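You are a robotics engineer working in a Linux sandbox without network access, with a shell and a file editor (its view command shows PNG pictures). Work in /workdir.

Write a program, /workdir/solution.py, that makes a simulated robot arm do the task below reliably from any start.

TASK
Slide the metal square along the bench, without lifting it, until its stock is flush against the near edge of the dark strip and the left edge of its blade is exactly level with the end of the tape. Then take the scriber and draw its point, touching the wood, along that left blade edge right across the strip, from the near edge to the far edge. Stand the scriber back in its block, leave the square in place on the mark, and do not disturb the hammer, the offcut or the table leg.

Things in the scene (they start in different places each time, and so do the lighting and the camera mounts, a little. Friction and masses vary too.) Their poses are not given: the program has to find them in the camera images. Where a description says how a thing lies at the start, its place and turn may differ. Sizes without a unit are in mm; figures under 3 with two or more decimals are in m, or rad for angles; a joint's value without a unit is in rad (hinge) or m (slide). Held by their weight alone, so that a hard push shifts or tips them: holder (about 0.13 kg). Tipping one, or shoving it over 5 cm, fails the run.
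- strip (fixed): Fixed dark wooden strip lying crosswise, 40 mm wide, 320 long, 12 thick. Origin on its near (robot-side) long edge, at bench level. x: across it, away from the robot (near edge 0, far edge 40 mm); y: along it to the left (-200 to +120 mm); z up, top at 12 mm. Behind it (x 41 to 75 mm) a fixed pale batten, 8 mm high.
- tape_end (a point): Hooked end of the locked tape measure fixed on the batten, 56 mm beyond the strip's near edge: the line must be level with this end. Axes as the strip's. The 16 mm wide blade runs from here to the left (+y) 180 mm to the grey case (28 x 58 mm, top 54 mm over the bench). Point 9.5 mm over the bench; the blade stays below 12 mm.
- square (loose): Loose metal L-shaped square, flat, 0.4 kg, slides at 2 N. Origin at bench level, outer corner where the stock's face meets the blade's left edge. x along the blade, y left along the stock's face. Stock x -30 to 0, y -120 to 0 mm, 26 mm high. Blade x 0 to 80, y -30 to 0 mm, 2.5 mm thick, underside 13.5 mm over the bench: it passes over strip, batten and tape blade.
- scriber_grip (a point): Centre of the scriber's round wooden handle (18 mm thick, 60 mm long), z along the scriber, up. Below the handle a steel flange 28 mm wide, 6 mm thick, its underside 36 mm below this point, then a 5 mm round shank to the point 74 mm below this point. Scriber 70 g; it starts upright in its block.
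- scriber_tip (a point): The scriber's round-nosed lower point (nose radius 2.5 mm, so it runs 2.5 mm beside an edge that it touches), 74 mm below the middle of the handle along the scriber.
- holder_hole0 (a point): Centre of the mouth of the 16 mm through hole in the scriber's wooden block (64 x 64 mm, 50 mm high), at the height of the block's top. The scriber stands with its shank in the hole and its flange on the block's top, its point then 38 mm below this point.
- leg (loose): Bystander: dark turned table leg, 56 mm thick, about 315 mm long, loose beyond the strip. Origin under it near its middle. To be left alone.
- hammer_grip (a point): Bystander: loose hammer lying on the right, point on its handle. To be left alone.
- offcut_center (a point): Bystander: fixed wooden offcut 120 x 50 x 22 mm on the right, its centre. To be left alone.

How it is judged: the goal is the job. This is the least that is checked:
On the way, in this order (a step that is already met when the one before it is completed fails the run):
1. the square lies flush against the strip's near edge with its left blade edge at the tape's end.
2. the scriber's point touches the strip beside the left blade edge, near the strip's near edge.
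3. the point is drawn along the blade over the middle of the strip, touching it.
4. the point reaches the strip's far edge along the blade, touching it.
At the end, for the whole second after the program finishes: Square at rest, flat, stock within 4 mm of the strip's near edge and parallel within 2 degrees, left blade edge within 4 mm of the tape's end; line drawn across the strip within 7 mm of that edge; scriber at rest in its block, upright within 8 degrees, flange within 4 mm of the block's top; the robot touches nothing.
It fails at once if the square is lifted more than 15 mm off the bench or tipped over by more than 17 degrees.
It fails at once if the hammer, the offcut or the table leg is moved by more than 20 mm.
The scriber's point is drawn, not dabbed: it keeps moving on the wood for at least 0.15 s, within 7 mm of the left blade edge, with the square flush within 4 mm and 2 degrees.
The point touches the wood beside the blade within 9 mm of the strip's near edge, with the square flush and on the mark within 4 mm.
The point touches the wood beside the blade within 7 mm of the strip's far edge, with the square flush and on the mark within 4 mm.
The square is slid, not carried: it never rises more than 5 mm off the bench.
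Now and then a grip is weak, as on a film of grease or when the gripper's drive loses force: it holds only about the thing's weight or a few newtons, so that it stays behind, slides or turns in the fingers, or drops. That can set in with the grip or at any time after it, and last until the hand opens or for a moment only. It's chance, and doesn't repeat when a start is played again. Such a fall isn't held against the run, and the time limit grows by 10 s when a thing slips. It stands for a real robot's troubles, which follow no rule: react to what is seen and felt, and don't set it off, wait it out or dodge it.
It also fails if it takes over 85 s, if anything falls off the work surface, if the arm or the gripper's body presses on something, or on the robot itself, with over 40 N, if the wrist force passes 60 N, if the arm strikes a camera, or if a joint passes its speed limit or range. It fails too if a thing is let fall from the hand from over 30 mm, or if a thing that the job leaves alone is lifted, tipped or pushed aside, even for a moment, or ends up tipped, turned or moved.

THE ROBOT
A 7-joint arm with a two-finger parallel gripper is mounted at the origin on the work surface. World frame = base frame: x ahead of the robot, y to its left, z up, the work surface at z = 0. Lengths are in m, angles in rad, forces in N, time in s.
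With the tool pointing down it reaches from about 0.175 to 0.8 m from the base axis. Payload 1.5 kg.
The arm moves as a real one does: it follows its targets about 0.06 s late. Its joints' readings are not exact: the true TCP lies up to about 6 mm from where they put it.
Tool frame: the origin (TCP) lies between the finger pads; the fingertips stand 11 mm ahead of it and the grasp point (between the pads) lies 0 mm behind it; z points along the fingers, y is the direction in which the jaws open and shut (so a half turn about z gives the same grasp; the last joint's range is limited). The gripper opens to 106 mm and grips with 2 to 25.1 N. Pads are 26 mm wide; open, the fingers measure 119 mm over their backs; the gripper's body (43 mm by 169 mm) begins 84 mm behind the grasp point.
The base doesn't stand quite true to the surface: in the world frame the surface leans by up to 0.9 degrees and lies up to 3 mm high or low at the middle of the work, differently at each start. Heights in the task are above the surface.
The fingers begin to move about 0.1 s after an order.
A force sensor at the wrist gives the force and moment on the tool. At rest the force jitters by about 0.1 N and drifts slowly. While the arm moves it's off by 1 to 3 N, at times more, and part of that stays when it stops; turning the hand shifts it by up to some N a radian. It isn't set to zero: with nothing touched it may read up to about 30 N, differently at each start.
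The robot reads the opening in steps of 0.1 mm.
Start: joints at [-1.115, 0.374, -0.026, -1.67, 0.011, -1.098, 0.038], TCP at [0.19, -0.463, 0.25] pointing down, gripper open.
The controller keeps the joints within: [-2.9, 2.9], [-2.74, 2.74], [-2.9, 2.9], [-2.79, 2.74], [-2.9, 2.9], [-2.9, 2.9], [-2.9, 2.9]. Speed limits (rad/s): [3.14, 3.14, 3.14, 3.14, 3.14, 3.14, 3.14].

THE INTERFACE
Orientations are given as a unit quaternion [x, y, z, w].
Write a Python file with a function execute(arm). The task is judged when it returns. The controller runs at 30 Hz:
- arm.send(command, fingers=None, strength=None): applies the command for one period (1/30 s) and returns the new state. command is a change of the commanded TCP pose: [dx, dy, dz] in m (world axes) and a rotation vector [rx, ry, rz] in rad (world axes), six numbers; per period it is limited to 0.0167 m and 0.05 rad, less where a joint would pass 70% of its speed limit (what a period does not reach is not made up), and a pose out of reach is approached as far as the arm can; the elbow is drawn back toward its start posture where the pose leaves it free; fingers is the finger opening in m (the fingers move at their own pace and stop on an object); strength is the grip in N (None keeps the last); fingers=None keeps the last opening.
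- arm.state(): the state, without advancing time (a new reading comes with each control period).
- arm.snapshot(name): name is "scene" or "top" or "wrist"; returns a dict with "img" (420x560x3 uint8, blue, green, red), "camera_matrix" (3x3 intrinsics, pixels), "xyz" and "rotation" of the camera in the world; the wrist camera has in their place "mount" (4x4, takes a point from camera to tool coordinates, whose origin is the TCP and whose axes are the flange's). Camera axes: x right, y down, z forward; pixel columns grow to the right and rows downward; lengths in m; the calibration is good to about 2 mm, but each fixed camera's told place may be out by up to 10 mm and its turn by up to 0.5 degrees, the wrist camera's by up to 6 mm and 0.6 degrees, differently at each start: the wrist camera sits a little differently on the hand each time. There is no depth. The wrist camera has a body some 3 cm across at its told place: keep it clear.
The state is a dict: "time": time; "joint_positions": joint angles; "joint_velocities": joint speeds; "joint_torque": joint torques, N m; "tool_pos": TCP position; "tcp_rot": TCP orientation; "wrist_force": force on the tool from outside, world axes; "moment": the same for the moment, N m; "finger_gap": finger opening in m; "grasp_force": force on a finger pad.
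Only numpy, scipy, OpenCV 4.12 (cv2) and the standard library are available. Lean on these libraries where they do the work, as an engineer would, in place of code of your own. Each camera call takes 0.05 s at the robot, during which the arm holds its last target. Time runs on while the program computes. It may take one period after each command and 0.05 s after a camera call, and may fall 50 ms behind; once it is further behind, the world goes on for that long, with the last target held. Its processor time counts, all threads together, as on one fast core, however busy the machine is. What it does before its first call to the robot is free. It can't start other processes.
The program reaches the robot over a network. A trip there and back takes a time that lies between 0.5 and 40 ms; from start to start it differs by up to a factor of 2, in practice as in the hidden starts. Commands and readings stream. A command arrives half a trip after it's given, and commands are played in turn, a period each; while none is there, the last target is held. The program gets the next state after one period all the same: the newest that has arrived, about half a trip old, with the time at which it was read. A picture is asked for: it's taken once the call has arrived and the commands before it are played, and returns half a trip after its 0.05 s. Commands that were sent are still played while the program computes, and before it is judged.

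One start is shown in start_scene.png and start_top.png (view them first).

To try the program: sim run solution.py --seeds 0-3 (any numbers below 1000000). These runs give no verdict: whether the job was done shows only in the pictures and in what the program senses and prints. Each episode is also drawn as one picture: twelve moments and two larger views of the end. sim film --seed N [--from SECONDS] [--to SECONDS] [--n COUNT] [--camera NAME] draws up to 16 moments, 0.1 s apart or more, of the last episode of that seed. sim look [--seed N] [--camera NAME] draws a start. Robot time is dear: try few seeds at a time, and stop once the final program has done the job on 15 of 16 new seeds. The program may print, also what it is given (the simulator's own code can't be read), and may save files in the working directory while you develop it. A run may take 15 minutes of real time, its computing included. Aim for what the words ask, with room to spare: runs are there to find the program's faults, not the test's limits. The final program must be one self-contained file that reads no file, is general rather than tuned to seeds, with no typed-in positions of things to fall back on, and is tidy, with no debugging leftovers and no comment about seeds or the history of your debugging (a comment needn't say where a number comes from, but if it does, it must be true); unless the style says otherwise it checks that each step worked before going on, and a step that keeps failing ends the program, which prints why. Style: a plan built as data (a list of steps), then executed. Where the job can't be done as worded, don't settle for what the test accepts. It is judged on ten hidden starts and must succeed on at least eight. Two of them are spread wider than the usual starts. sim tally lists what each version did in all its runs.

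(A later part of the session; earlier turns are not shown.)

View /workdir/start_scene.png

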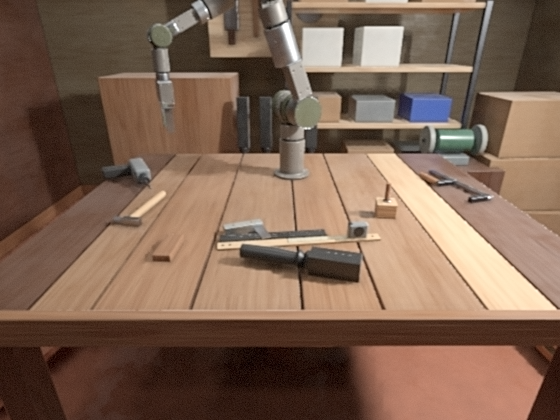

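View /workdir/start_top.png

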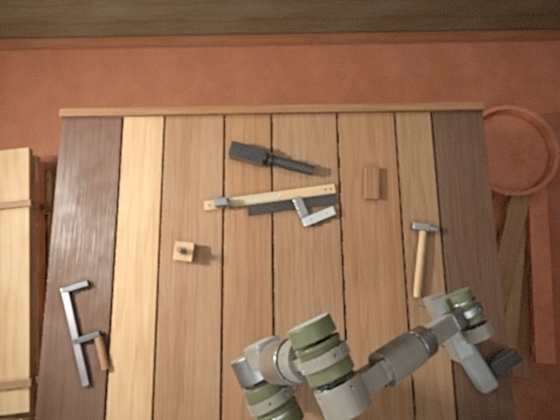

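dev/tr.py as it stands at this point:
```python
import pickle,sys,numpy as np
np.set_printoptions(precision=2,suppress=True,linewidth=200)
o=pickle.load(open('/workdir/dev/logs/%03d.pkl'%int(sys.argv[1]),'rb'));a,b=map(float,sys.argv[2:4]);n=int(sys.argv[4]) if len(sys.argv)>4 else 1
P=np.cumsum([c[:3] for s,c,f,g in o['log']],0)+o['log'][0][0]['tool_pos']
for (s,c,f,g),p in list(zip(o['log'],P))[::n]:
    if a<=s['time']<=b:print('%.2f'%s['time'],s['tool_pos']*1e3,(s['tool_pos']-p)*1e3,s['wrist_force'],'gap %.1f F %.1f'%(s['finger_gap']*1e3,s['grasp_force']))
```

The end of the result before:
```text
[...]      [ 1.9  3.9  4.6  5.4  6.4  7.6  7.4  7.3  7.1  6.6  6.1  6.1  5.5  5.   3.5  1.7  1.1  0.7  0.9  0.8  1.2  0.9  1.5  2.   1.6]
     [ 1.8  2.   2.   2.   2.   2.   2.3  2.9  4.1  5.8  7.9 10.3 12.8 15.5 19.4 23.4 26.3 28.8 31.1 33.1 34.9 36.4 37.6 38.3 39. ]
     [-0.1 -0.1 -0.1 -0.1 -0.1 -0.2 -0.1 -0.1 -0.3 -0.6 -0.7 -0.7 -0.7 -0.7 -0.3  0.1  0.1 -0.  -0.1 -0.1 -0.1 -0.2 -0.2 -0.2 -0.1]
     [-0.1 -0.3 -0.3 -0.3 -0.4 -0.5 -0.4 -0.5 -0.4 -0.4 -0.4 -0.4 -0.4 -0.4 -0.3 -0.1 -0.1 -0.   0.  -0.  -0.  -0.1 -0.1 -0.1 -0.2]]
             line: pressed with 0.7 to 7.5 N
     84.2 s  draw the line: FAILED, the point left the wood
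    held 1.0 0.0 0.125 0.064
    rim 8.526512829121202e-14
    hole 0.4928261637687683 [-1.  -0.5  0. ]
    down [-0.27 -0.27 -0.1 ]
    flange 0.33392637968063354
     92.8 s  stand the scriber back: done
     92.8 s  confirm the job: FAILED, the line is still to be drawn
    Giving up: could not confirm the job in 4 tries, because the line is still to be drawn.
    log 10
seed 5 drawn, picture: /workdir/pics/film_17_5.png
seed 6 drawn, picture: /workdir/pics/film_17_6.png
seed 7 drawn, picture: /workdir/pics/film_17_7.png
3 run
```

```bash
cd /workdir/dev; python3 tr.py 10 36.6 41.9 2 | cut -c1-90
```

```text
36.65 [479.3   25.19  94.95] [-2.03 -1.24  4.88] [ 0.1  -4.79 -0.34] gap 17.4 F 25.0
36.72 [481.09  22.45  92.74] [-1.93 -1.23  4.66] [ 0.42 -4.52 -0.32] gap 17.4 F 25.0
36.78 [482.85  19.88  90.63] [-1.71 -1.28  4.36] [ 0.42 -4.   -0.1 ] gap 17.4 F 25.0
36.85 [484.48  17.31  88.75] [-1.39 -1.73  4.01] [ 0.01 -4.43 -0.13] gap 17.4 F 25.0
36.92 [485.83  15.12  87.17] [-1.   -2.35  3.56] [ 0.57 -4.49 -0.24] gap 17.4 F 25.0
36.98 [486.85  13.54  85.99] [-0.51 -3.08  3.  ] [ 0.71 -4.22 -0.03] gap 17.4 F 25.0
37.05 [487.43  12.64  85.33] [-0.   -3.86  2.43] [ 0.77 -4.61 -0.26] gap 17.4 F 25.0
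37.12 [487.54  12.57  85.27] [ 0.1  -3.94  2.36] [ 0.79 -4.75 -0.26] gap 17.4 F 25.0
37.18 [487.67  12.88  85.37] [ 0.24 -3.63  2.46] [ 0.75 -4.15 -0.3 ] gap 17.4 F 25.0
37.25 [487.47  12.58  85.26] [ 0.04 -3.93  2.35] [ 0.48 -4.39 -0.19] gap 17.4 F 25.0
37.32 [487.66  12.67  85.35] [ 0.22 -3.83  2.45] [ 0.77 -4.47 -0.01] gap 17.4 F 25.0
37.38 [487.54  12.82  85.29] [ 0.1  -3.69  2.58] [ 0.48 -4.24 -0.4 ] gap 17.4 F 25.0
37.45 [487.63  12.56  85.31] [ 0.2  -3.95  3.  ] [ 0.36 -4.55 -0.2 ] gap 17.4 F 25.0
37.52 [487.98  12.76  85.23] [ 0.55 -3.75  3.33] [ 0.7  -4.37 -0.13] gap 17.4 F 25.0
37.58 [487.99  12.92  84.77] [ 0.56 -3.59  3.27] [ 0.56 -4.51 -0.2 ] gap 17.4 F 25.0
37.65 [488.13  12.9   84.37] [ 0.7  -3.6   3.26] [ 0.5  -4.45 -0.13] gap 17.4 F 25.0
37.72 [488.25  13.07  83.95] [ 0.81 -3.43  3.25] [ 0.8  -4.29 -0.24] gap 17.4 F 25.0
37.78 [488.33  13.22  83.54] [ 0.89 -3.29  3.23] [ 0.78 -4.34 -0.24] gap 17.4 F 25.0
37.85 [488.47  13.23  83.17] [ 1.03 -3.28  3.26] [ 0.62 -4.47 -0.11] gap 17.4 F 25.0
37.92 [488.54  13.13  82.82] [ 1.11 -3.38  3.31] [ 0.36 -4.5  -0.03] gap 17.4 F 25.0
37.98 [488.61  13.05  82.44] [ 1.18 -3.45  3.33] [ 0.64 -4.38 -0.31] gap 17.4 F 25.0
38.05 [488.24  13.02  81.91] [ 0.8  -3.48  3.21] [ 0.57 -4.53 -0.25] gap 17.4 F 25.0
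38.12 [488.03  12.98  81.42] [ 0.6  -3.53  3.11] [ 0.62 -4.51 -0.06] gap 17.4 F 25.0
38.18 [487.96  12.95  80.99] [ 0.52 -3.56  3.09] [ 0.45 -4.3   0.02] gap 17.4 F 25.0
38.25 [487.87  12.94  80.56] [ 0.44 -3.57  3.06] [ 0.59 -4.5  -0.1 ] gap 17.4 F 25.0
38.32 [487.81  12.92  80.14] [ 0.37 -3.58  3.03] [ 0.69 -4.38  0.14] gap 17.4 F 25.0
38.38 [487.88  12.9   79.86] [ 0.44 -3.6   3.15] [ 0.59 -4.29  1.34] gap 17.4 F 25.0
38.45 [488.01  12.87  79.74] [ 0.56 -3.63  3.25] [ 0.11 -4.25  2.98] gap 17.4 F 25.0
38.52 [488.12  12.85  79.66] [ 0.67 -3.66  3.17] [-0.02 -4.16  3.71] gap 17.4 F 25.0
38.58 [488.13  12.85  79.65] [ 0.68 -3.66  3.15] [ 0.09 -4.31  3.88] gap 17.4 F 25.0
38.65 [488.16  12.84  79.63] [ 0.71 -3.66  3.11] [ 0.09 -4.26  4.53] gap 17.4 F 25.0
38.72 [488.13  12.84  79.6 ] [ 0.68 -3.66  3.06] [ 0.03 -4.11  4.87] gap 17.4 F 25.0
38.78 [488.13  12.84  79.58] [ 0.68 -3.66  3.  ] [ 0.26 -3.99  5.18] gap 17.4 F 25.0
38.85 [488.12  12.84  79.57] [ 0.55 -3.65  2.95] [-0.11 -4.19  5.44] gap 17.4 F 25.0
38.92 [488.14  12.83  79.55] [ 0.33 -3.64  2.88] [ 0.02 -4.11  6.15] gap 17.4 F 25.0
38.98 [488.16  12.83  79.52] [-0.   -3.61  2.79] [ 0.05 -3.79  6.7 ] gap 17.4 F 25.0
39.05 [488.17  12.82  79.48] [-0.44 -3.57  2.68] [ 0.06 -4.06  7.67] gap 17.4 F 25.0
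39.12 [488.25  12.82  79.48] [-0.92 -3.52  2.6 ] [-0.16 -3.84  7.56] gap 17.4 F 25.0
39.18 [488.45  12.82  79.49] [-1.35 -3.46  2.52] [-0.28 -4.25  7.68] gap 17.4 F 25.0
39.25 [488.71  12.83  79.49] [-1.83 -3.38  2.43] [-0.47 -4.17  7.19] gap 17.4 F 25.0
39.32 [489.01  12.82  79.49] [-2.34 -3.31  2.35] [-0.85 -3.99  7.34] gap 17.4 F 25.0
39.38 [489.47  12.72  79.49] [-2.77 -3.33  2.27] [-1.16 -3.98  7.36] gap 17.4 F 25.0
39.45 [490.09  12.56  79.49] [-3.1  -3.39  2.2 ] [-1.09 -3.84  7.02] gap 17.4 F 25.0
39.52 [490.84  12.36  79.5 ] [-3.36 -3.5   2.13] [-1.12 -4.05  6.63] gap 17.4 F 25.0
39.58 [491.71  12.17  79.5 ] [-3.57 -3.58  2.07] [-1.83 -4.14  6.71] gap 17.4 F 25.0
39.65 [492.69  12.    79.51] [-3.72 -3.64  2.01] [-1.57 -4.17  6.76] gap 17.4 F 25.0
39.72 [493.73  11.86  79.52] [-3.85 -3.67  1.95] [-1.57 -4.3   6.55] gap 17.4 F 25.0
39.78 [494.87  11.72  79.53] [-3.92 -3.7   1.9 ] [-1.35 -4.66  6.24] gap 17.4 F 25.0
39.85 [496.04  11.59  79.54] [-3.98 -3.7   1.85] [-1.49 -4.42  5.97] gap 17.4 F 25.0
39.92 [497.26  11.47  79.55] [-4.03 -3.7   1.81] [-1.31 -4.48  6.08] gap 17.4 F 25.0
39.98 [498.52  11.35  79.56] [-4.06 -3.7   1.76] [-1.18 -4.34  5.47] gap 17.4 F 25.0
40.05 [499.81  11.24  79.57] [-4.07 -3.69  1.72] [-1.12 -4.48  5.56] gap 17.4 F 25.0
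40.12 [501.43  11.16  79.6 ] [-3.76 -3.64  1.71] [-1.32 -4.63  4.72] gap 17.4 F 25.0
40.18 [503.39  11.14  79.65] [-3.12 -3.53  1.75] [-1.   -3.85  3.76] gap 17.4 F 25.0
40.25 [505.47  11.15  79.72] [-2.35 -3.39  1.81] [-0.55 -4.36  2.8 ] gap 17.4 F 25.0
40.32 [507.43  11.15  79.79] [-1.69 -3.28  1.89] [-0.21 -4.81  1.76] gap 17.4 F 25.0
40.38 [509.07  11.07  79.85] [-1.34 -3.23  1.98] [ 0.13 -4.87  1.  ] gap 17.4 F 25.0
40.45 [510.45  10.91  79.89] [-1.23 -3.27  2.07] [-0.08 -4.62  0.8 ] gap 17.4 F 25.0
40.52 [511.73  10.72  79.92] [-1.19 -3.33  2.15] [ 0.27 -4.62  0.43] gap 17.4 F 25.0
40.58 [512.99  10.55  79.94] [-1.13 -3.39  2.23] [ 0.3  -4.44  0.16] gap 17.4 F 25.0
40.65 [514.22  10.4   79.95] [-1.08 -3.43  2.3 ] [ 0.02 -4.33  0.35] gap 17.4 F 25.0
40.72 [515.39  10.26  79.96] [-1.03 -3.46  2.37] [ 0.32 -4.35  0.14] gap 17.4 F 25.0
40.78 [516.53  10.14  79.96] [-0.96 -3.48  2.43] [ 0.37 -4.38  0.36] gap 17.4 F 25.0
40.85 [517.62  10.02  79.95] [-0.89 -3.5   2.48] [ 0.45 -4.55  0.26] gap 17.4 F 25.0
40.92 [518.64   9.91  79.94] [-0.82 -3.52  2.53] [ 0.42 -4.68  0.12] gap 17.4 F 25.0
40.98 [519.61   9.8   79.92] [-0.74 -3.54  2.57] [ 0.7  -4.47  0.37] gap 17.4 F 25.0
41.05 [520.51   9.71  79.9 ] [-0.65 -3.56  2.61] [ 0.46 -4.51  0.7 ] gap 17.4 F 25.0
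41.12 [521.33   9.62  79.88] [-0.56 -3.58  2.64] [ 0.33 -4.61  0.99] gap 17.4 F 25.0
41.18 [522.08   9.54  79.86] [-0.46 -3.6   2.67] [ 0.22 -4.51  1.4 ] gap 17.4 F 25.0
41.25 [522.74   9.46  79.84] [-0.35 -3.62  2.68] [ 0.35 -4.47  1.48] gap 17.4 F 25.0
41.32 [523.31   9.41  79.83] [-0.23 -3.63  2.7 ] [ 0.24 -4.5   1.61] gap 17.4 F 25.0
41.38 [523.78   9.36  79.81] [-0.11 -3.65  2.72] [ 0.16 -4.51  1.7 ] gap 17.4 F 25.0
41.45 [524.2    9.32  79.78] [ 0.07 -3.66  2.72] [ 0.23 -4.47  1.31] gap 17.4 F 25.0
41.52 [524.72   9.33  79.67] [ 0.47 -3.64  2.65] [ 0.43 -4.59  1.32] gap 17.4 F 25.0
41.58 [524.91   9.33  79.65] [ 0.64 -3.64  2.68] [ 0.63 -4.72  0.85] gap 17.4 F 25.0
41.65 [524.91   9.34  79.62] [ 0.65 -3.63  2.69] [ 0.62 -4.33  1.18] gap 17.4 F 25.0
41.72 [524.91   9.34  79.62] [ 0.65 -3.63  2.19] [ 0.56 -4.53  1.14] gap 17.4 F 25.0
41.78 [524.76   9.35  79.65] [ 0.49 -3.62 -0.5 ] [ 0.89 -4.55  0.51] gap 17.4 F 25.0
41.85 [523.14   9.49  80.59] [-1.13 -3.48 -1.31] [ 0.36 -4.44 -0.99] gap 17.4 F 25.0
```

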